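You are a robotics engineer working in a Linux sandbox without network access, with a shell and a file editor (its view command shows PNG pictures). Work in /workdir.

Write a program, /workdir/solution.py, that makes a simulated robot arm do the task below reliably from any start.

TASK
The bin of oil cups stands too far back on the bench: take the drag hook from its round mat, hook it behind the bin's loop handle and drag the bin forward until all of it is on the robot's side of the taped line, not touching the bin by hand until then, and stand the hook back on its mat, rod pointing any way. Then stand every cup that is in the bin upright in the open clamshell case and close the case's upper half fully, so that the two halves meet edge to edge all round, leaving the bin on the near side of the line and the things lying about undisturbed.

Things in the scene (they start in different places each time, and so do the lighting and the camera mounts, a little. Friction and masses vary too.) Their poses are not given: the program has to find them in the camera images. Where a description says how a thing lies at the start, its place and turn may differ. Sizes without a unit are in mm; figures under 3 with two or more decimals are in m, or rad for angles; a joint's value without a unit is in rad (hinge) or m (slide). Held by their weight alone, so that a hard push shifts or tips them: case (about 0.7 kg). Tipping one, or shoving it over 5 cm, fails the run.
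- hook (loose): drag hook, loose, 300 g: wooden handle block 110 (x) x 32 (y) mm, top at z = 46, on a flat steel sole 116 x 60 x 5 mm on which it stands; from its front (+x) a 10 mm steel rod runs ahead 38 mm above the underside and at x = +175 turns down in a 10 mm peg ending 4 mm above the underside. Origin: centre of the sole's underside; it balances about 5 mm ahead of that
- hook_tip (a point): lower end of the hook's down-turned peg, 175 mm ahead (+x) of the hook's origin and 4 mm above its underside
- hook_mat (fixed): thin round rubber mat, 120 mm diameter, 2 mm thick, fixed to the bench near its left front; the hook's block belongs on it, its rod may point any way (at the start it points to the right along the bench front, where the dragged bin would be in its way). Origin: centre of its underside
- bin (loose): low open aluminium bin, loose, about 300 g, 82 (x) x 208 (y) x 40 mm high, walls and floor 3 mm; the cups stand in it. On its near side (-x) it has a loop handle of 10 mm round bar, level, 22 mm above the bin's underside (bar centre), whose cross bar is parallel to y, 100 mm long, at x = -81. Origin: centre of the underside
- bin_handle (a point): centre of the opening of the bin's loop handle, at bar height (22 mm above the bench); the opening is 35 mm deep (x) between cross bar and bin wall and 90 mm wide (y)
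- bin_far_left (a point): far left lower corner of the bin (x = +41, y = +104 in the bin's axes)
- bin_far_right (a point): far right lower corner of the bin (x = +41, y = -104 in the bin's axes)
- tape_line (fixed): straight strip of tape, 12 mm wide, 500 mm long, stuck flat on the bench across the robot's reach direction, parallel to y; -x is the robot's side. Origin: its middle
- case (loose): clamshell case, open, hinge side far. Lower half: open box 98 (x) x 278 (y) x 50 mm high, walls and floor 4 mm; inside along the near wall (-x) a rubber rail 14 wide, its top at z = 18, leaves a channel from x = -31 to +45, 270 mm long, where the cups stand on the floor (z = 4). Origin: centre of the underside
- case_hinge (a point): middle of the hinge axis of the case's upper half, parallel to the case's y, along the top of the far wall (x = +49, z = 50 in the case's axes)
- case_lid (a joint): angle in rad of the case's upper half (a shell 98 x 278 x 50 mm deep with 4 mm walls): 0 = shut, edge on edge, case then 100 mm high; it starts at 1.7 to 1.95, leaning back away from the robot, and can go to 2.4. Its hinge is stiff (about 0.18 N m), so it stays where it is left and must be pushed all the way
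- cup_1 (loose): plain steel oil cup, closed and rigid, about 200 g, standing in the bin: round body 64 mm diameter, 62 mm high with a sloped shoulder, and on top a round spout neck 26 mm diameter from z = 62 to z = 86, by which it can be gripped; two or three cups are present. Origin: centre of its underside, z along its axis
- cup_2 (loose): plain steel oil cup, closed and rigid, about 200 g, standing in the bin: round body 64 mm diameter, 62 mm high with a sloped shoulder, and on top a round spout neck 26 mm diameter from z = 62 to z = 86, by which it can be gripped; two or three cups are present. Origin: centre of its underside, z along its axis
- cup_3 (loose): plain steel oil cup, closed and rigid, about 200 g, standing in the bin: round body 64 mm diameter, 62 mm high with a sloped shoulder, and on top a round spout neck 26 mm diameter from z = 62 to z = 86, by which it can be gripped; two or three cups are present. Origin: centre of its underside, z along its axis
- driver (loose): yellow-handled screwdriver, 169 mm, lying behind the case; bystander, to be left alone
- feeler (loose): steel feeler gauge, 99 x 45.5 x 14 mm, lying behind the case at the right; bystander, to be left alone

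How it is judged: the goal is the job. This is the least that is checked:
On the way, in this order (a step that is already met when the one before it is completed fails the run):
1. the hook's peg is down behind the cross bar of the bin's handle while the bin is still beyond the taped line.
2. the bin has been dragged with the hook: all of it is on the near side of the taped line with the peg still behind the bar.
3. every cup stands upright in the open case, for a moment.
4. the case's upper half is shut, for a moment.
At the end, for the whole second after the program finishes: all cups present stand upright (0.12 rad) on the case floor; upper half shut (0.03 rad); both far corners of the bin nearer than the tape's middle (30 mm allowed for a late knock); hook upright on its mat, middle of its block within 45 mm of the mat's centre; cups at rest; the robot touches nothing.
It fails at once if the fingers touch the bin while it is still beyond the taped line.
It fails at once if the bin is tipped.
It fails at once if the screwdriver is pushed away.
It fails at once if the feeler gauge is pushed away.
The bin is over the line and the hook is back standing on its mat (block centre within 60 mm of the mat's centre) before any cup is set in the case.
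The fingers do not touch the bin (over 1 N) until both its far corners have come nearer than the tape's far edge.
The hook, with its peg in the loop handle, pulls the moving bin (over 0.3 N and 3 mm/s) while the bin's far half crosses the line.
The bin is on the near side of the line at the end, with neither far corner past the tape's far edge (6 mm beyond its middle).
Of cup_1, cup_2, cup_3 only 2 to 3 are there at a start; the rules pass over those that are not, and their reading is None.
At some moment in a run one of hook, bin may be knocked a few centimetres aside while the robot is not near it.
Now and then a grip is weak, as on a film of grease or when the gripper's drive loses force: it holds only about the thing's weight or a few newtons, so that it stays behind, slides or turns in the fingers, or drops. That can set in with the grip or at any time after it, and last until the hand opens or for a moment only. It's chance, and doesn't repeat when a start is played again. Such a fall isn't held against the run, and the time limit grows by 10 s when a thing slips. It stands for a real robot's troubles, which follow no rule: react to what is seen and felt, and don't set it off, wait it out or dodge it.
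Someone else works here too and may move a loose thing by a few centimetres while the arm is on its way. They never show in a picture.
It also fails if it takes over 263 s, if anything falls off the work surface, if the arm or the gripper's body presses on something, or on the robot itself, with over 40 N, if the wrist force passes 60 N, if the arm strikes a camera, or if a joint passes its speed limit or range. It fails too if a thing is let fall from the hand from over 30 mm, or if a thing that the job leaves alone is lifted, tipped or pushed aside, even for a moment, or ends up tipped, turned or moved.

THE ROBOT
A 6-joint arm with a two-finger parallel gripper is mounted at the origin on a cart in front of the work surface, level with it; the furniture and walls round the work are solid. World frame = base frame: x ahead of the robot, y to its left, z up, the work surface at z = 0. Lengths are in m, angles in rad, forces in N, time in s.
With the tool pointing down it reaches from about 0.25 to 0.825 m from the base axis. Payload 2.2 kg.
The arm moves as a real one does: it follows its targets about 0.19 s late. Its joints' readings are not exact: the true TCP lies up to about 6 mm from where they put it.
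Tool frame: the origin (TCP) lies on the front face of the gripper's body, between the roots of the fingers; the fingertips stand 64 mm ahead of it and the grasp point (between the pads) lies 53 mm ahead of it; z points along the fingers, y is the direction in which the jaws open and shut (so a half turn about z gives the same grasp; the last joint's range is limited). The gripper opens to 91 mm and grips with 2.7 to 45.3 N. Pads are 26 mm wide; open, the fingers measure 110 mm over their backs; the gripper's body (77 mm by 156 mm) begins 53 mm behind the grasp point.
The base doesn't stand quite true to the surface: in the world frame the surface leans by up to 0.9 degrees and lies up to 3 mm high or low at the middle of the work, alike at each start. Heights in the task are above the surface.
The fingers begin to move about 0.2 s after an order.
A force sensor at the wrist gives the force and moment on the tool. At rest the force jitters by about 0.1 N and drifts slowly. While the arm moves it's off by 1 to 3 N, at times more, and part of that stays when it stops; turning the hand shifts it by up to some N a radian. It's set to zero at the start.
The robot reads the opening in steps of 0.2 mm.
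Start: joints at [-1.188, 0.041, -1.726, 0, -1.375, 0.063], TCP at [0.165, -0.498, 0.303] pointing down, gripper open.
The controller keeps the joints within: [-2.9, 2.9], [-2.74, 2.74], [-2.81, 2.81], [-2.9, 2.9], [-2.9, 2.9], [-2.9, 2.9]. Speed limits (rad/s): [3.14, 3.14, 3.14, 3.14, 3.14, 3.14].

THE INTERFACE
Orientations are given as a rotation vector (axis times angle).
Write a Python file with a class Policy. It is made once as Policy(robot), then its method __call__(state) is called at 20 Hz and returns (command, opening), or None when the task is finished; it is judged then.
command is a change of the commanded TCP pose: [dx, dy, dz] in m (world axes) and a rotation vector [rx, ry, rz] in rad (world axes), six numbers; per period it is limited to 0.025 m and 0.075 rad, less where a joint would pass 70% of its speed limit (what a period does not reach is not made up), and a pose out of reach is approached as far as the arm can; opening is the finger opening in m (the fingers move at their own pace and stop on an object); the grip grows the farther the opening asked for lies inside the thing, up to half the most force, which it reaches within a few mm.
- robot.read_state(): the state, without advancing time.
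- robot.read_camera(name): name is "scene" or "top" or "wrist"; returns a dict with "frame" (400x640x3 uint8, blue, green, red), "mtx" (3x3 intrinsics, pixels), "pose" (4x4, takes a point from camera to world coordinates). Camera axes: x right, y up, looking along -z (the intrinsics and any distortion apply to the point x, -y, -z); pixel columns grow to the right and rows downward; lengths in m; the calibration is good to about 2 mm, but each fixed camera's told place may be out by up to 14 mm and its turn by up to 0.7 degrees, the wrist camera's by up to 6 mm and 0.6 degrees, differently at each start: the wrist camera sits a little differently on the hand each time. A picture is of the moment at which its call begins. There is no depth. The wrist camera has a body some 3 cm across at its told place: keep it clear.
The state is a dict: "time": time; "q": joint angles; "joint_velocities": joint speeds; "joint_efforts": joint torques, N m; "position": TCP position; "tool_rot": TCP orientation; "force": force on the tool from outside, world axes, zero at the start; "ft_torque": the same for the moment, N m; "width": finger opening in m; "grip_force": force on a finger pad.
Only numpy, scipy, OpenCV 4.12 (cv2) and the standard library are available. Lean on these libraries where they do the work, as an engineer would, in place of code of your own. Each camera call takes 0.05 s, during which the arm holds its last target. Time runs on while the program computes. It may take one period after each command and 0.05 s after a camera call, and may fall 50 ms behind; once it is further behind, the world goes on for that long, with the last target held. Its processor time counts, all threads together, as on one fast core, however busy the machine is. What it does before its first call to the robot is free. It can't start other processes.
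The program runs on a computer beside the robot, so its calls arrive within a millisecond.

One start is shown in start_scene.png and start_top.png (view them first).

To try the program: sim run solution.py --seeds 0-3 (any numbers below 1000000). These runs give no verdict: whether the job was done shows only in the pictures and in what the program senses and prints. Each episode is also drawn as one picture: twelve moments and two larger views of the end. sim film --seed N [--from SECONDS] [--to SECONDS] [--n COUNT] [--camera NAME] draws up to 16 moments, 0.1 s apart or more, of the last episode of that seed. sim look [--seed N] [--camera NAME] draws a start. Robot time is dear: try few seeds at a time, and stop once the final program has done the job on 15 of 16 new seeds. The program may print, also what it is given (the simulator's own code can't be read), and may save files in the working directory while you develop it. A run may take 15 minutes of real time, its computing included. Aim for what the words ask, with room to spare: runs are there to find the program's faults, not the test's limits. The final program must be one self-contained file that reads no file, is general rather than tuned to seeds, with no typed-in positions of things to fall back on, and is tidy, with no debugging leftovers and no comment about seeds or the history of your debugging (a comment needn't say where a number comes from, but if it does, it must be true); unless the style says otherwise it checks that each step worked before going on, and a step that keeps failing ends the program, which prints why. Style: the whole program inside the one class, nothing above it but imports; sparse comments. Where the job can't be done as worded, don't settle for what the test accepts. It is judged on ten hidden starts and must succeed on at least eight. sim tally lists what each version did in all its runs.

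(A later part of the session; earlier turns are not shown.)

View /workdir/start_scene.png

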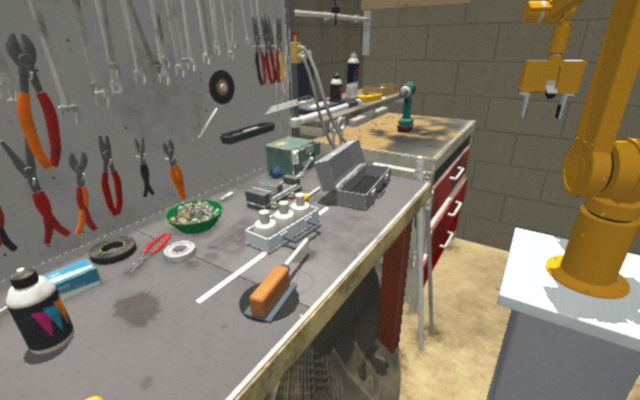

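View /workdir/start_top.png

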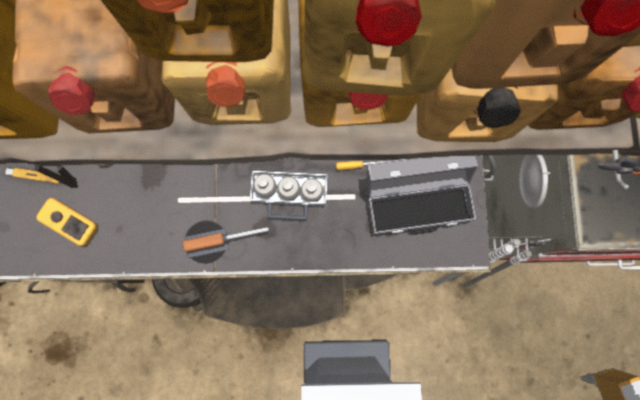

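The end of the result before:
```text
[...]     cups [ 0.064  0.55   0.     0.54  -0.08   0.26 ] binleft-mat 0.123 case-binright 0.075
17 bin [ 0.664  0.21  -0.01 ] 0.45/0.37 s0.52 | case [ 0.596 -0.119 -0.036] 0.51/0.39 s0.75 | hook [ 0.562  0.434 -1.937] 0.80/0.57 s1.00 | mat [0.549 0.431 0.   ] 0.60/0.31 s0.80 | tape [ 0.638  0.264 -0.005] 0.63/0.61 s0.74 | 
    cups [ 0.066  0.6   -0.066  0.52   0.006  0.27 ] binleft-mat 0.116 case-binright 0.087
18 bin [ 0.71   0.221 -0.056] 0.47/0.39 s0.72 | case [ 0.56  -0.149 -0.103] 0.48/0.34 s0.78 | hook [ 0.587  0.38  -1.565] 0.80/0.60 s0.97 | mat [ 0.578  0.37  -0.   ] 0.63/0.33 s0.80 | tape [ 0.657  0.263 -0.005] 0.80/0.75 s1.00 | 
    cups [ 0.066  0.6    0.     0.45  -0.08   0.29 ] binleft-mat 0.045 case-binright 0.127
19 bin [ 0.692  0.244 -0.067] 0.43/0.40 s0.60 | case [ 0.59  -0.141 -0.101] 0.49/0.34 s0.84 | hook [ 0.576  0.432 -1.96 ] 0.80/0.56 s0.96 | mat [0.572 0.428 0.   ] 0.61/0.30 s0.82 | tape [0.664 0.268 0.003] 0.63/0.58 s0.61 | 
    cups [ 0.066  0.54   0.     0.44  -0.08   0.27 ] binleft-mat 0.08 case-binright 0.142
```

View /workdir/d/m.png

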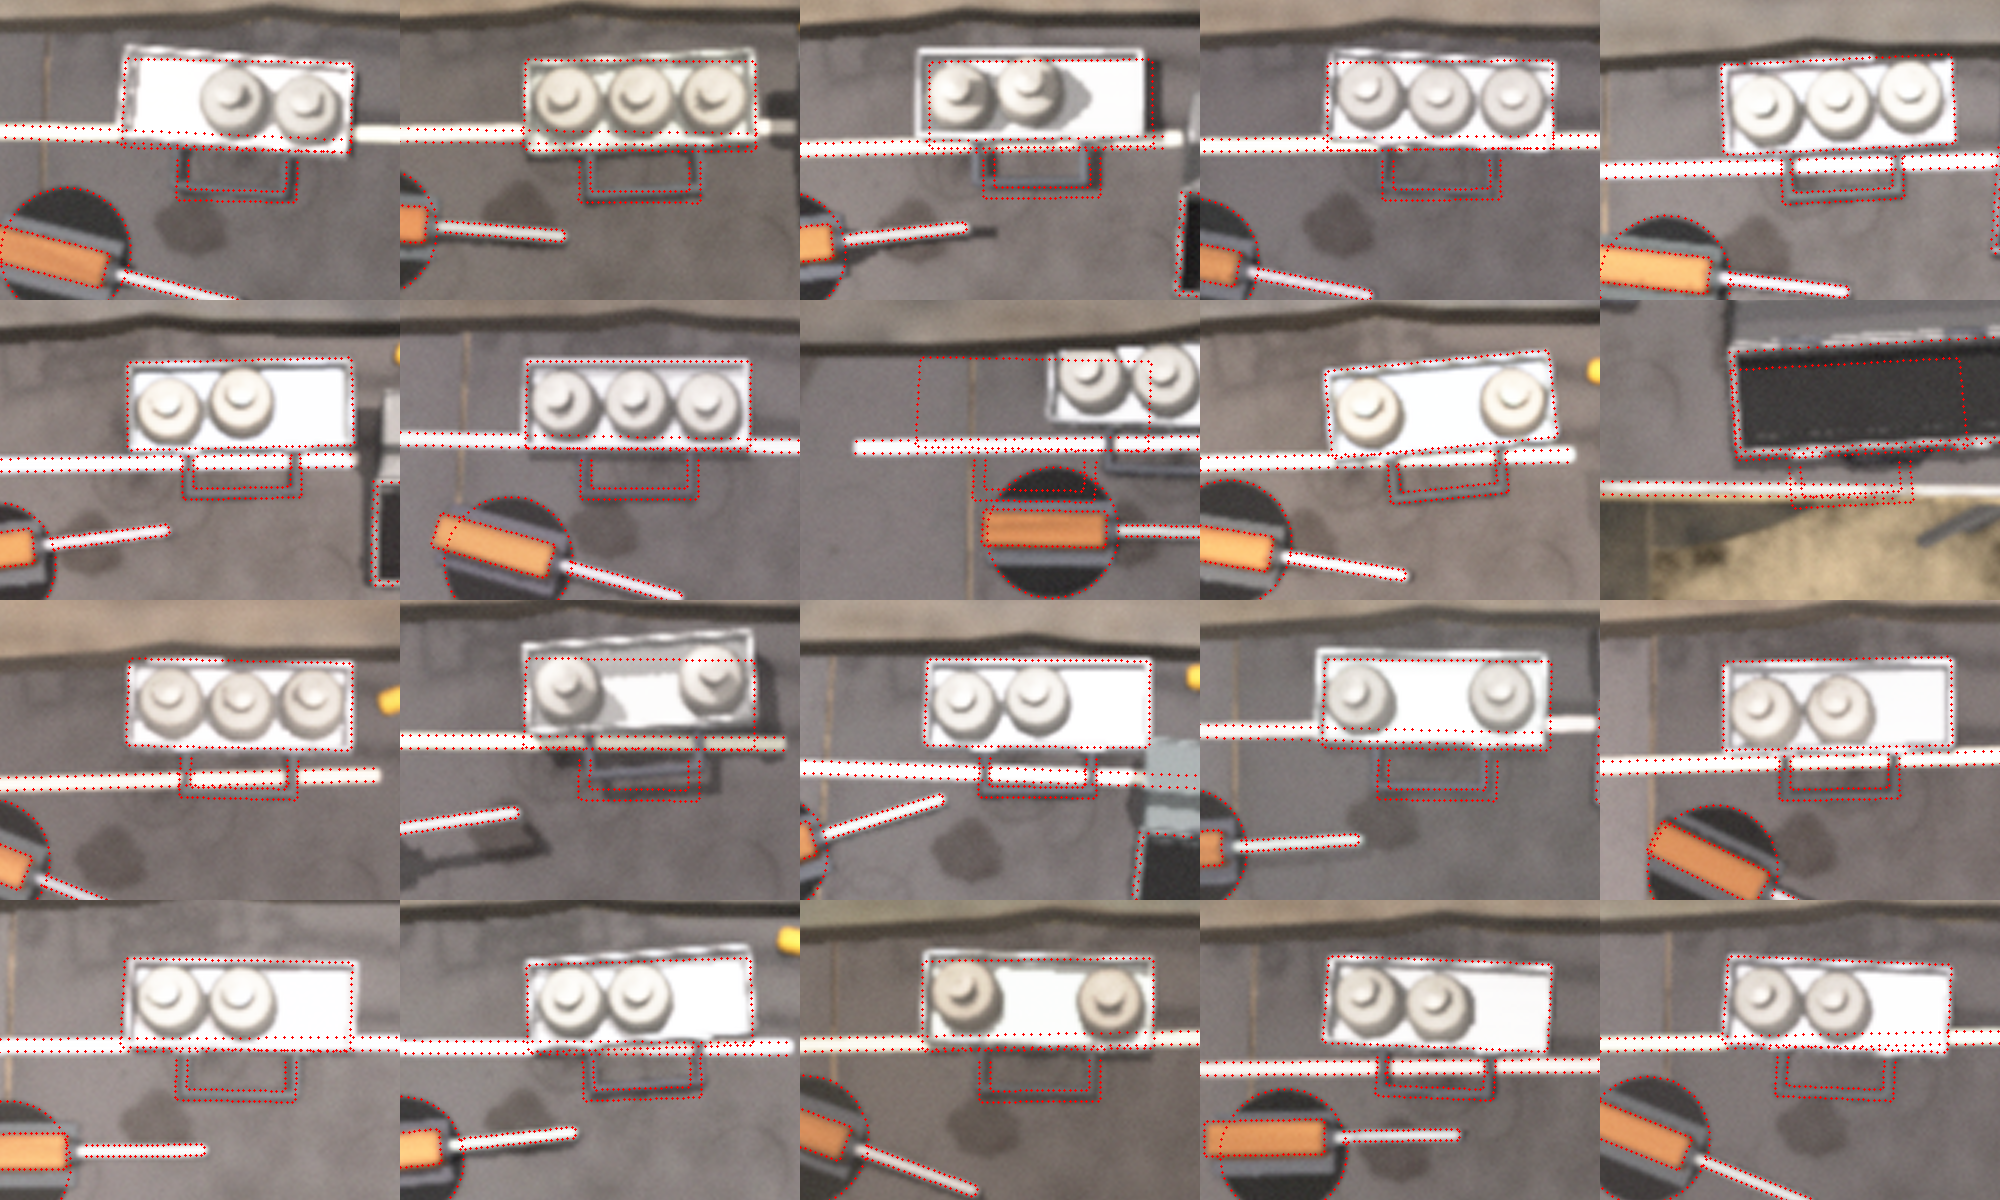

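```bash
cd /workdir; cat > solution.py <<'E'
import cv2
import numpy as np
from scipy.optimize import least_squares
from scipy.spatial.transform import Rotation


class Policy:
    """Drag the bin over the line with the hook, park the hook, pack the cups and shut the case.

    A pose is (x, y, z, yaw). The job is a generator that yields one command per period.
    """

    PERIOD = 0.05
    OPEN = 0.091
    TIP = 0.064
    PEG = 0.175
    HOOK_GRIP = np.array([0.005, 0, 0.020 + TIP])
    CUP_GRIP = 0.066 + TIP
    CHANNEL = 0.007
    SLOTS = (-0.082, 0.0, 0.082)
    TRAVEL = 0.25

    class Stop(Exception):
        """The job cannot go on."""

    class Retry(Exception):
        """The step in hand has failed and is to be begun again."""

    def __init__(self, robot):
        self.robot = robot
        self.state = None
        self.target = None
        self.opening = self.OPEN
        self.held_width = None
        self.mount = None
        self.top_shift = np.zeros(3)
        self.bin_patch = None
        self.hook = self.mat = self.bin = self.case = self.tape = None
        self.steps = self.job()

    def __call__(self, state):
        self.state = state
        try:
            return next(self.steps, None)
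        except (self.Stop, self.Retry) as why:
            print(f'Stopped at {state["time"]:.0f} s: {why}')
            return None

    def note(self, *what):
        pass

    # ---- the job ----

    def job(self):
        self.target = np.r_[self.state['position'], 0.0]
        ahead = Rotation.from_rotvec(self.state['tool_rot']).apply([1, 0, 0])
        self.target[3] = np.arctan2(ahead[1], ahead[0])
        yield from self.attempt('calibrating the wrist camera', self.calibrate)
        yield from self.attempt('finding the things', self.survey)
        yield from self.attempt('bringing the bin forward', self.fetch_bin, 6)
        yield from self.pack_cups()
        yield from self.attempt('shutting the case', self.shut_case)
        yield from self.attempt('leaving bin and hook in place', self.fetch_bin)

    def attempt(self, what, step, tries=4):
        for _ in range(tries):
            try:
                return (yield from step())
            except self.Retry as why:
                print(f'{self.state["time"]:.0f} s, {what}: {why}')
                yield from self.back_off()
        raise self.Stop(f'{what} keeps failing')

    def back_off(self):
        if self.held_width is not None:
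            self.held_width = None
            if self.state['width'] > 0.015:
                yield from self.lower(0.06, 0.02)
            yield from self.set_fingers(0.06)
        yield from self.rise(self.TRAVEL)

    def survey(self):
        top = self.look('top')
        front, span = np.array([0.58, 0, 0, 0]), (0.27, 0.65)
        self.case = self.locate(top, 'case', front, span, 0.35)
        hook = self.locate(top, 'hook', front, span, np.pi)
        mat = self.locate(top, 'mat', hook, (0.08, 0.08))
        self.mat, self.hook = mat, hook
        yield from self.fly(self.case + [-0.02, 0, 0.3, 0])
        yield from self.inspect_case(0.07)
        between = np.array([mat[0] + 0.13, (mat[1] + self.case[1]) / 2 + 0.05, 0, 0])
        yield from self.fly(between + [-0.03, 0, 0.29, 0])
        view = self.look()
        self.bin = self.locate(view, 'bin', between, (0.09, 0.16), 0.3)
        self.tape = self.locate(view, 'tape', self.bin * [1, 1, 1, 0] + [-0.04, 0.05, 0, 0], (0.07, 0))[0]
        self.cups = self.cups_in(view, self.bin, 0.003, 0.068)
        self.count = len(self.cups)
        self.note('tape', self.tape, 'cups', [self.local(self.bin, c) for c in self.cups])
        if self.count < 2:
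            raise self.Retry('fewer than two cups seen in the bin')
        self.load = sum(0.2 * self.local(self.bin, c)[1] for c in self.cups) / (0.3 + 0.2 * self.count)
        yield from self.fly(self.overlook())
        self.mat = self.locate(self.look(), 'mat', mat, (0.05, 0.05))
        self.top_shift = (self.mat - mat)[:3] * [1, 1, 0]

    def overlook(self):
        """A place from which the wrist sees mat and bin, and which hides neither from the top camera."""
        return np.array([(self.mat[0] + self.bin[0]) / 2 - 0.01, self.bin[1] + 0.16, 0.29, 0])

    # ---- bin and hook ----

    def fetch_bin(self):
        for _ in range(3):
            yield from self.fly(self.overlook())
            yield from self.inspect_bin()
            self.hook = self.locate(self.look(), 'hook', self.hook, (0.08, 0.08), 0.8)
            short = self.far_edge(self.bin) > self.tape - 0.010
            astray = np.linalg.norm((self.hook - self.mat)[:2]) > 0.034
            self.note('short', self.far_edge(self.bin) - self.tape, 'astray', (self.hook - self.mat)[:2])
            if not (short or astray):
                return
            yield from self.take_hook()
            if short:
                yield from self.engage()
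                yield from self.drag()
            yield from self.park_hook()
        raise self.Retry('bin or hook is still out of place')

    def inspect_bin(self):
        self.bin = self.locate(self.look(), 'bin', self.bin, (0.08, 0.08), 0.4)
        self.bin_patch = self.flatten(self.look('top'), self.bin, (0.044, 0.108))
        yield from self.wait(0.05)

    def far_edge(self, pose):
        return max(self.world(pose, [0.041, y, 0])[0] for y in (-0.104, 0.104))

    def hand_for(self, hook):
        """The hand holds the hook with its camera to the rear."""
        return np.r_[self.world(hook, self.hook_grip), hook[3] % (2 * np.pi) - np.pi]

    def held_hook(self):
        pose = self.target + [0, 0, 0, np.pi]
        return np.r_[self.world(pose, -self.hook_grip), pose[3]]

    def take_hook(self):
        self.hook_grip = self.HOOK_GRIP.copy()
        self.opening = 0.066
        self.hook[2] = self.mat[2] + 0.002
        yield from self.fly(self.hand_for(self.hook) + [0, 0, 0.13, 0])
        for height, reach in ((0.13, 0.07), (0.045, 0.05), (0.045, 0.05), (0.045, 0.05)):
            yield from self.move(self.hand_for(self.hook) + [0, 0, height, 0])
            yield from self.settle()
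            was, self.hook = self.hook, self.locate(self.look(), 'hook', self.hook, (reach, reach), 0.5)
            if height < 0.1 and np.linalg.norm((self.hook - was)[:2]) < 0.006:
                break
        yield from self.move(self.hand_for(self.hook) + [0, 0, 0.035, 0])
        if (yield from self.lower(0.035, 0.04, 6)):
            raise self.Retry('the fingers met something beside the hook')
        yield from self.grip(0.032)
        self.hook_level = self.hook[2]
        yield from self.move(self.target + [0, 0, 0.034, 0], 0.08)
        yield from self.check_hook()

    def check_hook(self):
        yield from self.settle()
        self.hook = self.held_hook()
        seen, share = self.fit_thing(self.look(), 'block', self.hook, (0.004, 0.001, 0.003, 0.02), (8, 4, 2))
        self.note('hook in hand', self.local(self.hook, seen), seen[3] - self.hook[3], share)
        if share < 0.5 or np.linalg.norm((seen - self.hook)[:3]) > 0.007:
            raise self.Retry('the hook has slid in the fingers')

    def peg_at(self, spot, slant, height):
        """Hand pose for the peg at a spot in the bin's axes.

        The rod comes in from the left, so that the block stays over the bench throughout.
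        """
        yaw = self.bin[3] - np.pi / 2 + slant
        peg = self.world(self.bin, [*spot, 0])
        block = self.world(np.r_[peg, yaw], [-self.PEG, 0, 0])
        return self.hand_for(np.r_[block[:2], self.hook_level + height, yaw])

    def bin_goal(self):
        """Well over the line, and clear of the case on the right and of the mat on the left."""
        right = max(self.world(self.case, [x, 0.139, 0])[1] for x in (-0.049, 0.13)) + 0.104
        left = self.mat[1] - 0.06 - 0.104
        y = max(min(max(self.bin[1], right + 0.04), left - 0.01), right + 0.015)
        return np.array([self.bin[0] - self.far_edge(self.bin) + self.tape - 0.038, y])

    def engage(self):
        for _ in range(4):
            self.track_bin(self.bin)
            pull = self.turn(-self.bin[3])[:2, :2] @ (self.bin_goal() - self.bin[:2])
            self.peg_y = np.clip(self.load + 0.071 * pull[1] / max(-pull[0], 0.03), -0.03, 0.03)
            above = self.peg_at((-0.06, self.peg_y), 0.3, 0.034)
            if np.linalg.norm((above - self.target)[:2]) < 0.003:
                break
            yield from self.move(above, 0.12)
            yield from self.check_hook()
        if (yield from self.lower(0.03, 0.025, 2)):
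            raise self.Retry('the peg did not go down into the handle')
        yield from self.check_hook()

    def drag(self):
        peg = np.array([-0.071, self.peg_y])
        yield from self.move(self.peg_at(peg, 0.3, 0.004), 0.03)
        for _ in range(8):
            rest = self.bin_goal() - self.bin[:2]
            self.note('drag', self.bin, rest, peg)
            if rest[0] > -0.006:
                break
            rest[1] = np.clip(1.5 * rest[1], 0.8 * rest[0], -0.8 * rest[0])
            step = rest * min(1, 0.04 / -rest[0])
            was = self.bin
            spot = self.local(was, self.world(self.held_hook(), [self.PEG, 0, 0]))[:2]
            goal = self.peg_at(spot, 0.2, 0.004) + [*step, 0, 0]
            force = self.state['force']
            if (yield from self.move(goal, 0.05, lambda: np.linalg.norm(self.state['force'] - force) > 16)):
                raise self.Retry('the bin is stuck')
            yield from self.check_hook()
            self.track_bin(was + [*step, 0, 0])
            peg = self.local(self.bin, self.world(self.hook, [self.PEG, 0, 0]))[:2]
            if peg[0] < -0.095:
                raise self.Retry('the bin does not follow the hook')
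        ease = self.turn(self.bin[3]) @ [0.008, -0.1 * peg[1], 0]
        yield from self.move(self.target + [*ease, 0], 0.04)
        yield from self.move(self.target + [0, 0, 0.032, 0], 0.06)

    def park_hook(self):
        """Stand the hook on the mat, rod toward the robot, off the middle if the bin is close."""
        end = max(self.world(self.bin, [x, 0.104, 0])[1] for x in (-0.041, 0.041))
        spot = np.array([self.mat[0], np.clip(end + 0.075, self.mat[1], self.mat[1] + 0.026),
                         self.hook_level + 0.036, np.pi])
        hook = self.held_hook()
        aside = np.r_[hook[0], max(spot[1], end + 0.075), spot[2], hook[3]]
        yield from self.move(self.hand_for(aside), 0.12)
        yield from self.move(self.hand_for(np.r_[spot[0], aside[1], spot[2:]]), 0.12)
        yield from self.move(self.hand_for(spot), 0.12)
        yield from self.check_hook()
        yield from self.lower(0.045, 0.02)
        self.hook = np.r_[spot[:2], self.mat[2] + 0.002, spot[3]]
        self.note('parked', self.held_hook() - self.hook)
        yield from self.release(0.056)
        yield from self.rise(0.2)

    # ---- cups ----

    def pack_cups(self):
        self.packed = []
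        while len(self.packed) < self.count:
            yield from self.attempt('packing a cup', self.pack_next, 5)

    def inspect_case(self, reach=0.06):
        yield from self.settle()
        self.case = self.locate(self.look(), 'case', self.case, (reach, reach), 0.3)

    def pack_next(self):
        self.opening = 0.06
        yield from self.fly(np.r_[self.world(self.bin, [-0.02, 0, 0.24]), self.bin[3]])
        view = self.look()
        self.bin = self.locate(view, 'bin', self.bin, (0.07, 0.07), 0.4)
        cups = self.cups_in(view, self.bin, 0.003, 0.068)
        if not cups:
            raise self.Retry('no cup in the bin')
        slot = self.SLOTS[len(self.packed)]
        yield from self.take_cup(cups[0], np.pi / 2)
        yield from self.put_cup(slot)
        self.packed.append(slot)

    def take_cup(self, cup, yaw):
        for height in (0.075, 0.03, 0.03, 0.03):
            yield from self.move(np.r_[cup[:2], cup[2] + self.CUP_GRIP + height, yaw])
            yield from self.settle()
            was, cup = cup, self.locate(self.look(), 'cup', cup, (0.03, 0.03))
            if height < 0.05 and np.linalg.norm((cup - was)[:2]) < 0.005:
                break
        yield from self.move(np.r_[cup[:2], cup[2] + self.CUP_GRIP + 0.026, yaw])
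        if (yield from self.lower(0.026, 0.035, 5)):
            raise self.Retry('the hand met something above the cup')
        yield from self.grip(0.026)
        self.cup_offset = np.array([0, 0, -self.CUP_GRIP])
        self.cup_offset = self.cup_in_hand(1e-4)
        yield from self.move(self.target + [0, 0, 0.058, 0], 0.1)

    def cup_in_hand(self, slide):
        hand = np.r_[self.state['position'], self.target[3]]
        guess = np.r_[self.world(hand, self.cup_offset), 0]
        cup, share = self.fit_thing(self.look(), 'cup', guess, (0.003, 0.003, slide, 1e-4), (6, 3, 2))
        self.note('cup in hand', self.local(hand, cup), share)
        if share < 0.25:
            raise self.Retry('the cup is not where the fingers should have it')
        return self.local(hand, cup)

    def cup_at(self, x, y, z):
        base = np.r_[self.world(self.case, [x, y, z]), self.case[3]]
        return np.r_[self.world(base, -self.cup_offset), self.case[3]]

    def put_cup(self, slot):
        start = self.local(self.case, self.target)[1]
        if start > 0.139:
            yield from self.move(self.cup_at(-0.004, min(start, 0.19), 0.061), 0.2)
            yield from self.inspect_case()
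        yield from self.move(self.cup_at(0, slot, 0.061), 0.2)
        yield from self.inspect_case()
        self.cup_offset = self.cup_in_hand(0.003)
        yield from self.move(self.cup_at(0.002, slot, 0.057))
        force = self.state['force'][2]
        for x, z, speed in ((0.002, 0.04, 0.03), (self.CHANNEL, 0.023, 0.05)):
            if (yield from self.move(self.cup_at(x, slot, z), speed, lambda: self.state['force'][2] - force > 4)):
                raise self.Retry('the cup met the rim of the case')
        yield from self.settle()
        yield from self.lower(0.026, 0.015)
        self.note('cup down', self.state['position'] - self.cup_at(self.CHANNEL, slot, 0.004)[:3])
        yield from self.release(0.05)
        yield from self.rise(0.21)
        yield from self.fly(np.r_[self.world(self.case, [-0.03, 0, 0.26]), self.case[3]])
        yield from self.inspect_case()
        cups = self.cups_in(self.look(), self.case, 0.004, 0.1)
        self.note('in case', [self.local(self.case, c) for c in cups])

    # ---- lid ----

    def lid_path(self, angle, clear=0.0):
        """Hand pose with the edge of the shut fingers on the back of the lid, near its free edge."""
        c, s = np.cos(angle), np.sin(angle)
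        x = 0.049 - 0.084 * c + 0.05 * s + max(0, -0.014 * c) + 0.013 + clear
        z = 0.05 + 0.084 * s + 0.05 * c + self.TIP
        return np.r_[self.world(self.case, [x, 0, z]), self.case[3]]

    def shut_case(self):
        self.opening = 0.0
        yield from self.fly(np.r_[self.world(self.case, [-0.03, 0, 0.26]), self.case[3]])
        yield from self.inspect_case()
        behind = self.lid_path(2.0, 0.012)
        yield from self.move(np.r_[behind[:2], self.TRAVEL, behind[3]])
        yield from self.move(behind + [0, 0, 0.05, 0])
        yield from self.settle()
        self.look()
        if (yield from self.lower(0.05, 0.04, 4)):
            raise self.Retry('the fingers met the lid from above')
        force = self.state['force']
        path = [self.lid_path(a) for a in np.linspace(2.0, 0.1, 90)]
        yield from self.move(path[0], 0.05)
        if (yield from self.follow(path, lambda: np.linalg.norm(self.state['force'] - force) > 15)):
            raise self.Retry('the lid resists')
        yield from self.settle()
        yield from self.lower(0.016, 0.008, 9)
        gap = self.state['position'][2] - self.lid_path(0)[2]
        self.note('gap', gap)
        yield from self.rise(0.26)
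        yield from self.settle()
        self.look()
        if gap > 0.005:
            raise self.Retry('the lid stopped short')

    # ---- motion ----

    def command(self, pose):
        change = pose - self.target
        self.target = np.array(pose, float)
        yield np.r_[change[:3], 0, 0, change[3]], self.opening
        if self.held_width is not None and self.state['width'] < self.held_width - 0.004:
            raise self.Retry('the thing has slipped from the fingers')

    def wait(self, seconds):
        for _ in range(round(seconds / self.PERIOD)):
            yield from self.command(self.target)

    def settle(self):
        yield from self.wait(0.25)
        for _ in range(20):
            if np.abs(self.state['joint_velocities']).max() < 0.012:
                break
            yield from self.wait(self.PERIOD)

    def follow(self, path, halt=None):
        """Returns True if halt() cut the path short; the arm then stays where it has got to."""
        for pose in path:
            yield from self.command(pose)
            if halt and halt():
                yield from self.command(np.r_[self.state['position'], self.target[3]])
                return True
        return False

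    def move(self, goal, speed=0.3, halt=None):
        change = goal - self.target
        length = np.linalg.norm(change[:3])
        seconds = max(1.5 * length / speed, 1.5 * abs(change[3]) / 1.3, np.sqrt(6 * length / 1.2))
        u = np.linspace(0, 1, int(seconds / self.PERIOD) + 2)[1:, None]
        return (yield from self.follow(self.target + change * u * u * (3 - 2 * u), halt))

    def rise(self, height):
        yield from self.move(np.r_[self.target[:2], max(height, self.target[2]), self.target[3]], 0.2)

    def fly(self, goal):
        if np.linalg.norm((goal - self.target)[:2]) > 0.03:
            yield from self.rise(0.23)
        yield from self.move(goal, 0.4)
        yield from self.settle()

    def lower(self, depth, speed, push=3):
        """Go down steadily; returns True on feeling a push from below."""
        yield from self.settle()
        force = self.state['force'][2]
        n = int(depth / speed / self.PERIOD) + 1
        drops = np.r_[np.linspace(0, depth, n + 1)[1:], [depth] * 5]
        path = self.target - np.outer(drops, [0, 0, 1, 0])
        return (yield from self.follow(path, lambda: self.state['force'][2] - force > push))

    def set_fingers(self, opening):
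        self.opening = opening
        yield from self.wait(0.35)
        for _ in range(40):
            width = self.state['width']
            yield from self.wait(0.1)
            if abs(self.state['width'] - width) < 0.0003:
                break

    def grip(self, width):
        yield from self.set_fingers(width - 0.016)
        self.held_width = self.state['width']
        self.note('grip', self.held_width, self.state['grip_force'])
        if abs(self.held_width - width) > 0.005:
            raise self.Retry('the fingers did not close on the thing')

    def release(self, opening):
        self.held_width = None
        yield from self.set_fingers(opening)

    # ---- geometry ----

    @staticmethod
    def turn(yaw):
        c, s = np.cos(yaw), np.sin(yaw)
        return np.array([[c, -s, 0], [s, c, 0], [0, 0, 1]])

    def world(self, pose, point):
        return pose[:3] + self.turn(pose[3]) @ point

    def local(self, pose, point):
        return (point[:3] - pose[:3]) @ self.turn(pose[3])

    def placed(self, edges, pose):
        r = self.turn(pose[3])
        return np.hstack([edges[:, :3] @ r.T + pose[:3], edges[:, 3:] @ r.T])

    # ---- edge models: rows of point and tangent, the brighter side on the left ----

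    @staticmethod
    def line(a, b, step=0.007):
        a, b = np.array(a, float), np.array(b, float)
        length = np.linalg.norm(b - a)
        n = max(2, round(length / step))
        u = (np.arange(n)[:, None] + 0.5) / n
        return np.hstack([a + u * (b - a), np.tile((b - a) / length, (n, 1))])

    def outline(self, corners, z, step=0.007):
        return np.vstack([self.line((*a, z), (*b, z), step) for a, b in zip(corners, corners[1:])])

    def rectangle(self, x, y, z):
        return self.outline([(x, -y), (x, y), (-x, y), (-x, -y), (x, -y)], z)

    @staticmethod
    def circle(radius, z, n):
        a = np.arange(n) * 2 * np.pi / n
        c, s = np.cos(a), np.sin(a)
        return np.c_[radius * c, radius * s, np.full(n, z), -s, c, np.zeros(n)]

    @staticmethod
    def dark(edges):
        return edges * [1, 1, 1, -1, -1, -1]

    def model(self, name, eye):
        """The edges of a thing that show from the point eye, both in the thing's axes."""
        def facing(edges, taper=0.0):
            return np.sum((eye - edges[:, :3]) * np.c_[edges[:, 4], -edges[:, 3], np.full(len(edges), taper)], 1) > 0

        if name == 'bin':
            return np.vstack([self.rectangle(0.041, 0.104, 0.04), self.dark(self.rectangle(0.038, 0.101, 0.04))])
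        if name == 'case':
            rim = self.outline([(0.049, 0.139), (-0.049, 0.139), (-0.049, -0.139), (0.049, -0.139)], 0.05)
            return np.vstack([rim, self.dark(self.rectangle(0.045, 0.135, 0.05))])
        if name == 'mat':
            return self.dark(self.circle(0.06, 0.002, 70))
        if name == 'tape':
            return self.rectangle(0.006, 0.25, 0)
        if name == 'cup':
            foot, shoulder = self.circle(0.032, 0.002, 32), self.circle(0.0262, 0.051, 44)
            root, neck = self.circle(0.013, 0.062, 24), self.circle(0.013, 0.086, 32)
            return np.vstack([self.dark(foot[facing(foot, 0.1)]), shoulder[facing(shoulder, 0.15)],
                              self.dark(root[facing(root, -0.05)]), neck[facing(neck, -0.05)]])
        ends = [self.line((x, -x * 0.22, 0.042), (x, x * 0.22, 0.042), 0.003) for x in (0.055, -0.055)]
        sides = [self.line((y * 3, y, 0.042), (-y * 3, y, 0.042), 0.006) for y in (0.016, -0.016)]
        block = np.vstack(ends + sides)
        block[facing(block, -0.15), 2] = 0.006
        if name == 'block':
            return block
        rod = self.outline([(0.07, -0.005), (0.179, -0.005), (0.179, 0.005), (0.07, 0.005)], 0.038)
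        return np.vstack([block, rod])

    def pads(self):
        edges = []
        for side in (1, -1):
            face, x = side * self.state['width'] / 2, 0.0128
            back = face + side * 0.0015
            pad = np.vstack([self.line(a, b, 0.002) for a, b in (
                ((0.011, face, self.TIP), (-0.011, face, self.TIP)), ((-x, face, 0.062), (-x, face, 0.048)),
                ((0.002, back, 0.0215), (0.011, back, 0.0215)), ((x, back, 0.024), (x, back, 0.062)))])
            edges.append(self.dark(pad) if side > 0 else pad)
        return np.vstack(edges)

    # ---- vision ----

    def tool_frame(self):
        frame = np.eye(4)
        frame[:3, :3] = Rotation.from_rotvec(self.state['tool_rot']).as_matrix()
        frame[:3, 3] = self.state['position']
        return frame

    def look(self, camera='wrist'):
        view = dict(self.robot.read_camera(camera))
        view['pose'] = np.array(view['pose'])
        view['near'] = camera == 'wrist'
        if not view['near']:
            view['pose'][:3, 3] += self.top_shift
        elif self.mount is not None:
            view['pose'] = view['pose'] @ self.mount
        blue, green, red = cv2.split(cv2.GaussianBlur(view['frame'].astype(np.float32), (0, 0), 0.6))
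        view['grey'] = (blue + green + red) / 3
        view['warm'] = np.maximum(2 * red - blue, 0)
        return view

    def calibrate(self):
        """Correct the wrist camera's told place by where the finger pads show in its picture."""
        self.mount = None
        yield from self.wait(0.1)
        view = self.look()
        view['pose'] = told = np.linalg.inv(self.tool_frame()) @ view['pose']
        pads, eye = self.pads(), told[:3, 3]

        def shifted(error):
            r = self.turn(error[3])
            return np.c_[(pads[:, :3] - eye - error[:3]) @ r + eye, pads[:, 3:] @ r]

        fits = [self.fit(view, 'grey', shifted, (x, y, 0, 0), (0.006, 0.006, 0.006, 0.008), (8, 5, 3, 2))
                for x in (-0.004, 0, 0.004) for y in (-0.004, 0, 0.004)]
        error, share = max(fits, key=lambda fit: fit[1])
        self.note('mount', error, share)
        if share < 0.7:
            raise self.Retry('the finger pads do not show')
        true = told.copy()
        true[:3, :3] = self.turn(error[3]) @ told[:3, :3]
        true[:3, 3] += error[:3]
        self.mount = np.linalg.inv(told) @ true

    @staticmethod
    def project(view, points):
        q = (points - view['pose'][:3, 3]) @ view['pose'][:3, :3]
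        k = view['mtx']
        return np.c_[k[0, 2] - k[0, 0] * q[:, 0] / q[:, 2], k[1, 2] + k[1, 1] * q[:, 1] / q[:, 2]]

    def rectify(self, view, channel, pose, half, cell):
        """Log brightness on a level grid of 2 * half + 1 cells about pose."""
        corners = np.array([[-1, -1], [1, -1], [1, 1], [-1, 1]]) * half
        seen = self.project(view, np.array([self.world(pose, [*(c * cell), 0]) for c in corners]))
        warp = cv2.getPerspectiveTransform(np.float32(corners + half), np.float32(seen))
        flat = cv2.warpPerspective(view[channel], warp, tuple(2 * half + 1), borderMode=cv2.BORDER_REPLICATE,
                                   flags=cv2.INTER_LINEAR | cv2.WARP_INVERSE_MAP)
        return np.log(flat + 15)

    def flatten(self, top, pose, reach):
        flat = self.rectify(top, 'grey', pose + [0, 0, 0.04, 0], np.round(np.array(reach) / 0.002).astype(int), 0.002)
        return np.tanh((flat - cv2.GaussianBlur(flat, (0, 0), 4)) / 0.15)

    def track_bin(self, guess):
        """Follow the bin from above by its look when the wrist camera last measured it."""
        top = self.look('top')
        found = []
        for yaw in guess[3] + np.arange(-0.3, 0.31, 0.02):
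            pose = np.r_[guess[:3], yaw]
            match = cv2.matchTemplate(self.flatten(top, pose, (0.114, 0.178)), self.bin_patch, cv2.TM_CCOEFF_NORMED)
            _, score, _, (i, j) = cv2.minMaxLoc(match)
            found.append((score, np.r_[self.world(pose, [(i - 35) * 0.002, (j - 35) * 0.002, 0]), yaw]))
        score, pose = max(found, key=lambda f: f[0])
        self.note('track', pose, pose - guess, score)
        if score < 0.3:
            self.bin = guess
            raise self.Retry('the bin is lost from sight')
        self.bin = pose

    def scan(self, view, channel, edges, centre, reach, yaws):
        """The best few poses of an edge model on a grid of places round centre."""
        cell = 0.002 if view['near'] else 0.003
        half = np.ceil(np.array(reach) / cell).astype(int)
        pad = int(np.linalg.norm(edges[:, :2], axis=1).max() / cell) + 2
        slopes = {}
        for z in np.unique(edges[:, 2]):
            flat = self.rectify(view, channel, np.r_[centre[:2], centre[2] + z, 0], half + pad, cell)
            gx, gy = cv2.Sobel(flat, -1, 1, 0) / 8, cv2.Sobel(flat, -1, 0, 1) / 8
            scale = np.hypot(gx, gy) + 0.04
            slopes[z] = gx / scale, gy / scale
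        w, h = 2 * half + 1
        scores = np.zeros((len(yaws), h, w), np.float32)
        for score, yaw in zip(scores, yaws):
            for x, y, z, tx, ty, _ in self.placed(edges, np.array([0, 0, 0, yaw])).tolist():
                i, j = round(x / cell) + pad, round(y / cell) + pad
                gx, gy = slopes[z]
                score += tx * gy[j:j + h, i:i + w] - ty * gx[j:j + h, i:i + w]
        best, poses = scores.max(0), []
        for _ in range(3):
            j, i = np.unravel_index(best.argmax(), best.shape)
            poses.append(np.r_[centre[:2] + ([i, j] - half) * cell, centre[2], yaws[scores[:, j, i].argmax()]])
            best[max(j - 3, 0):j + 4, max(i - 3, 0):i + 4] = -np.inf
        return poses

    def fit(self, view, channel, model, guess, spread, reaches):
        """Pull a model's edges onto the picture's; returns its parameters and the share of edges matched."""
        guess, spread = np.array(guess, float), np.array(spread, float)
        x = np.zeros(len(guess))
        for reach in reaches:
            edges = model(guess + x * spread)
            at = self.project(view, edges[:, :3])
            along = self.project(view, edges[:, :3] + 1e-4 * edges[:, 3:]) - at
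            normal = along[:, ::-1] * [1, -1] / np.linalg.norm(along, axis=1)[:, None]
            steps = np.arange(-reach - 1, reach + 1.1, 0.5)
            where = np.float32(at[:, None] + steps[:, None] * normal[:, None])
            level = cv2.remap(view[channel], where, None, cv2.INTER_CUBIC, borderMode=cv2.BORDER_REPLICATE)
            rise = level[:, 2:] - level[:, :-2]
            mid = rise[:, 1:-1]
            peak = (mid >= rise[:, :-2]) & (mid > rise[:, 2:]) & (mid > 2 + 0.02 * level[:, 2:-2])
            k = (peak * np.sqrt(np.abs(mid)) * np.exp(-(steps[2:-2] / reach) ** 2)).argmax(1)
            rows = np.arange(len(at))
            inside = np.all((at > 2) & (at < (637, 305 if view['near'] else 397)), axis=1)
            ok = peak[rows, k] & inside
            a, b, c = (rise[rows, k + d][ok] for d in range(3))
            target = at[ok] + (steps[k + 2][ok] + 0.25 * (a - c) / (a - 2 * b + c))[:, None] * normal[ok]

            def misfit(x):
                seen = self.project(view, model(guess + x * spread)[ok, :3])
                return np.r_[np.sum((seen - target) * normal[ok], axis=1), 0.5 * x]

            result = least_squares(misfit, x, loss='soft_l1' if reach > 3 else 'cauchy', f_scale=0.6, max_nfev=10)
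            x = result.x
        matched = np.sum(np.abs(result.fun[:ok.sum()]) < 1)
        return guess + x * spread, matched / max(inside.sum(), 0.6 * len(at))

    def fit_thing(self, view, name, guess, spread, reaches=(3, 2)):
        edges = self.model(name, self.local(guess, view['pose'][:3, 3]))
        channel = 'warm' if name in ('hook', 'block') else 'grey'
        return self.fit(view, channel, lambda pose: self.placed(edges, pose), guess, spread, reaches)

    def search(self, view, name, guess, reach, swing=0.0):
        eye = self.local(guess, view['pose'][:3, 3]) if name == 'cup' else np.array([0, 0, 1.0])
        yaws = guess[3] + 0.03 * np.arange(-int(swing / 0.03), int(swing / 0.03) + 1)
        starts = self.scan(view, 'warm' if name == 'hook' else 'grey', self.model(name, eye), guess, reach, yaws)
        depth = 0.004 if view['near'] and name in ('bin', 'case', 'mat') else 1e-4
        spread = (0.01, 0.01, depth, 0.1 if swing else 1e-4)
        return max((self.fit_thing(view, name, start, spread) for start in starts), key=lambda fit: fit[1])

    def locate(self, view, name, guess, reach, swing=0.0):
        pose, share = self.search(view, name, guess, reach, swing)
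        self.note(name, pose, pose - guess, share)
        if share < (0.3 if name == 'tape' else 0.42):
            raise self.Retry(f'the {name} is not to be seen')
        return pose

    def cups_in(self, view, box, floor, half):
        """Upright cups along the middle of a box, from right to left."""
        guesses = [np.r_[self.world(box, [0, y, floor]), 0] for y in np.linspace(-half, half, 5)]
        found = [self.search(view, 'cup', guess, (0.014, half / 4 + 0.004)) for guess in guesses]
        self.note('cup shares', [f[1] for f in found])
        cups = []
        for cup, share in sorted(found, key=lambda f: -f[1]):
            if share > 0.5 and all(np.linalg.norm((cup - other)[:2]) > 0.055 for other in cups):
                cups.append(cup)
        return sorted(cups, key=lambda cup: cup[1])
E
cat > devtail.py <<'E'


import pickle, os, time
_Base = Policy
class Policy(_Base):
    def __init__(self, robot):
        super().__init__(robot); self.L=[]; self.V=[]; self.N=[]
        np.set_printoptions(precision=4,suppress=True,linewidth=200,legacy='1.25')
    def note(self,*w):
        s=f"{self.state['time']:6.2f} v{len(self.V)-1} "+' '.join(f'{x:.4f}' if isinstance(x,float) else str(x) for x in w)
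        self.N.append(s)
    def look(self,camera='wrist'):
        v=super().look(camera); self.V.append(dict(frame=v['frame'],pose=v['pose'].copy(),mtx=v['mtx'],near=v['near'],t=self.state['time'],st=self.state,fits=[])); v['fits']=self.V[-1]['fits']; return v
    def search(self,view,name,guess,*a):
        r=super().search(view,name,guess,*a); view['fits'].append((name,r[0],r[1],guess,a)); return r
    def __call__(self,st):
        try: r=super().__call__(st)
        except Exception:
            import traceback; traceback.print_exc(); self.N.append(traceback.format_exc()); r=None
        self.L.append(dict(st,target=self.target.copy(),opening=self.opening))
        if r is None: self.dump()
        elif len(self.L)%40==0: open('/workdir/d/last.txt','w').write('\n'.join(self.N))
        return r
    def dump(self):
        pickle.dump((self.V,self.L,self.N),open('/workdir/d/last.pkl','wb')); open('/workdir/d/last.txt','w').write('\n'.join(self.N))
E
cat > go.sh <<'E'
#!/bin/bash
cd /workdir; cat solution.py devtail.py > dev.py
for s in "$@"; do rm -f d/last.*; sim run dev.py --seeds $s | grep -v '^1 run'; mv d/last.pkl d/r$s.pkl; mv d/last.txt d/r$s.txt; done
E
chmod +x go.sh; time ./go.sh 3; cat d/r3.txt
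```

```text
seed 3: ran (63.71 s, 2.36 s of it while the program computed)
  peaks (forces smoothed over 0.04 s; joint_speed as a share of its limit): {'wrist_N': 10.71, 'joint_speed': 0.43}; upsets: ['case was moved 25 mm at 3.2 s', 'bin knocked at 32.2 s']
  printed:
    38 s, packing a cup: the cup is not to be seen
    44 s, packing a cup: the cup is not to be seen
    50 s, packing a cup: the cup is not to be seen
    55 s, packing a cup: the cup is not to be seen
    62 s, packing a cup: the cup is not to be seen
    Stopped at 62 s: packing a cup keeps failing
seed 3 drawn, picture: /workdir/pics/film_27_3.png
  0.10 v0 mount [-0.001   0.0008  0.0025 -0.0008] 0.9878
  0.10 v1 case [ 0.5767 -0.1997  0.      0.0212] [-0.0033 -0.1997  0.      0.0212] 0.8721
  0.10 v1 hook [ 0.5436  0.3851 -0.     -1.7784] [-0.0364  0.3851 -0.     -1.7784] 0.9146
  0.10 v1 mat [ 0.5409  0.3801 -0.     -1.7784] [-0.0027 -0.005   0.     -0.    ] 0.8143
  4.39 v2 case [ 0.5657 -0.162  -0.003   0.0327] [-0.011   0.0377 -0.003   0.0115] 0.9186
  6.29 v3 bin [ 0.6872  0.1648 -0.0004 -0.0689] [ 0.0163  0.0057 -0.0004 -0.0689] 0.9085
  6.29 v3 tape [ 0.6498  0.2148 -0.0004  0.    ] [ 0.0026 -0.      0.      0.    ] 0.3904
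  6.29 v3 cup shares [0.8571428571428571, 0.3442622950819672, 0.7090909090909091, 0.25806451612903225, 0.8387096774193549]
  6.29 v3 tape 0.6498 cups [array([ 0.0037, -0.0677,  0.003 ]), array([ 0.0008, -0.001 ,  0.003 ]), array([0.0017, 0.0647, 0.003 ])]
  7.89 v4 mat [ 0.54    0.3972  0.0042 -1.7784] [-0.0009  0.0171  0.0042  0.    ] 0.6286
  8.24 v5 bin [ 0.6874  0.1648 -0.0035 -0.0713] [ 0.0002  0.     -0.003  -0.0024] 0.8476
  8.39 v7 hook [ 0.5391  0.4023 -0.     -1.7608] [-0.0045  0.0172 -0.      0.0176] 0.8902
  8.39 v7 short 0.0860 astray [-0.0009  0.0051]
 10.84 v8 hook [ 0.5424  0.401   0.0062 -1.7586] [ 0.0033 -0.0013 -0.      0.0022] 0.8226
 11.94 v9 hook [ 0.5423  0.4006  0.0062 -1.7655] [-0.0001 -0.0004  0.     -0.0069] 0.8130
 14.29 v9 grip 0.0320 22.6201
 15.24 v10 hook in hand [-0.0002 -0.0005 -0.0014] 0.0031 0.7353
 15.24 v11 track [ 0.6874  0.1648 -0.0035 -0.0713] [0. 0. 0. 0.] 0.8498
 16.84 v12 hook in hand [-0.0011 -0.0004  0.0007] -0.0025 0.7353
 16.84 v13 track [ 0.6874  0.1648 -0.0035 -0.0713] [0. 0. 0. 0.] 0.8553
 18.89 v14 hook in hand [-0.0006  0.0007 -0.0016] 0.0220 0.6765
 19.54 v14 drag [ 0.6874  0.1648 -0.0035 -0.0713] [-0.124  0.   ] [-0.071 -0.006]
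 20.64 v15 hook in hand [-0.0005  0.0022 -0.0008] 0.0391 0.8824
 20.64 v16 track [ 0.6556  0.166  -0.0035 -0.0913] [ 0.0081  0.0013  0.     -0.02  ] 0.7219
 20.64 v16 drag [ 0.6556  0.166  -0.0035 -0.0913] [-0.0941  0.    ] [-0.0789 -0.0094]
 22.09 v17 hook in hand [-0.0007  0.0024 -0.0008] 0.0386 0.8824
 22.09 v18 track [ 0.6156  0.166  -0.0035 -0.0913] [0. 0. 0. 0.] 0.6529
 22.09 v18 drag [ 0.6156  0.166  -0.0035 -0.0913] [-0.0541  0.    ] [-0.0789 -0.0094]
 23.69 v19 hook in hand [-0.0008  0.0025 -0.0008] 0.0397 0.8529
 23.69 v20 track [ 0.5756  0.166  -0.0035 -0.0913] [0. 0. 0. 0.] 0.6488
 23.69 v20 drag [ 0.5756  0.166  -0.0035 -0.0913] [-0.0141  0.    ] [-0.0789 -0.0094]
 24.49 v21 hook in hand [-0.0008  0.0026 -0.0007] 0.0397 0.8824
 24.49 v22 track [ 0.5614  0.166  -0.0035 -0.0913] [0. 0. 0. 0.] 0.6186
 24.49 v22 drag [ 0.5614  0.166  -0.0035 -0.0913] [0. 0.] [-0.0789 -0.0094]
 28.89 v23 hook in hand [-0.0001 -0.0001 -0.0026] 0.0296 0.8235
 31.24 v23 parked [ 0.0001 -0.0003  0.0016  0.    ]
 34.19 v24 bin [ 0.5619  0.1655 -0.0026 -0.0797] [ 0.0005 -0.0006  0.0009  0.0116] 0.9146
 34.34 v26 hook [0.5418 0.3821 0.0062 3.1209] [ 0.0019 -0.0151 -0.     -0.0207] 0.4342
 34.34 v26 short -0.0387 astray [ 0.0019 -0.0151]
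 35.74 v27 bin [ 0.5617  0.1656  0.0004 -0.0788] [-0.0002  0.0001  0.003   0.0009] 0.8232
 35.74 v27 cup shares [0.5555555555555556, 0.23809523809523808, 0.5901639344262295, 0.24193548387096775, 0.7258064516129032]
 38.30 v28 cup [ 0.5607  0.0959  0.0034 -0.    ] [ 0.0005 -0.0025  0.     -0.    ] 0.4000
 41.35 v29 bin [ 0.5617  0.1656  0.0002 -0.0783] [ 0.     -0.     -0.0002  0.0005] 0.8415
 41.35 v29 cup shares [0.5238095238095238, 0.20967741935483872, 0.5573770491803278, 0.22580645161290322, 0.7419354838709677]
 43.89 v30 cup [ 0.5609  0.096   0.0032 -0.    ] [ 0.0007 -0.002   0.     -0.    ] 0.3500
 46.94 v31 bin [ 0.5617  0.1656  0.0002 -0.0783] [ 0.  0.  0. -0.] 0.8415
 46.94 v31 cup shares [0.5555555555555556, 0.22580645161290322, 0.5573770491803278, 0.22413793103448276, 0.7096774193548387]
 49.52 v32 cup [0.5607 0.0956 0.0032 0.    ] [ 0.0005 -0.0027  0.     -0.    ] 0.4000
 52.57 v33 bin [ 0.5617  0.1656  0.0003 -0.0778] [-0.0001  0.      0.0001  0.0004] 0.8232
 52.57 v33 cup shares [0.5396825396825397, 0.20967741935483872, 0.5901639344262295, 0.22580645161290322, 0.6935483870967742]
 55.13 v34 cup [ 0.5609  0.0958  0.0034 -0.    ] [ 0.0007 -0.0027  0.     -0.    ] 0.3667
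 58.18 v35 bin [ 0.5617  0.1656  0.0002 -0.0783] [ 0.     -0.0001 -0.0001 -0.0005] 0.8354
 58.18 v35 cup shares [0.5555555555555556, 0.24193548387096775, 0.6065573770491803, 0.24193548387096775, 0.7258064516129032]
 60.76 v36 cup [0.5611 0.0958 0.0032 0.    ] [ 0.0008 -0.0023  0.      0.    ] 0.4833
 61.66 v37 cup [0.5606 0.0962 0.0032 0.    ] [-0.0004  0.0004  0.      0.    ] 0.3500

real	1m10.620s
user	0m0.062s
sys	0m0.004s
```

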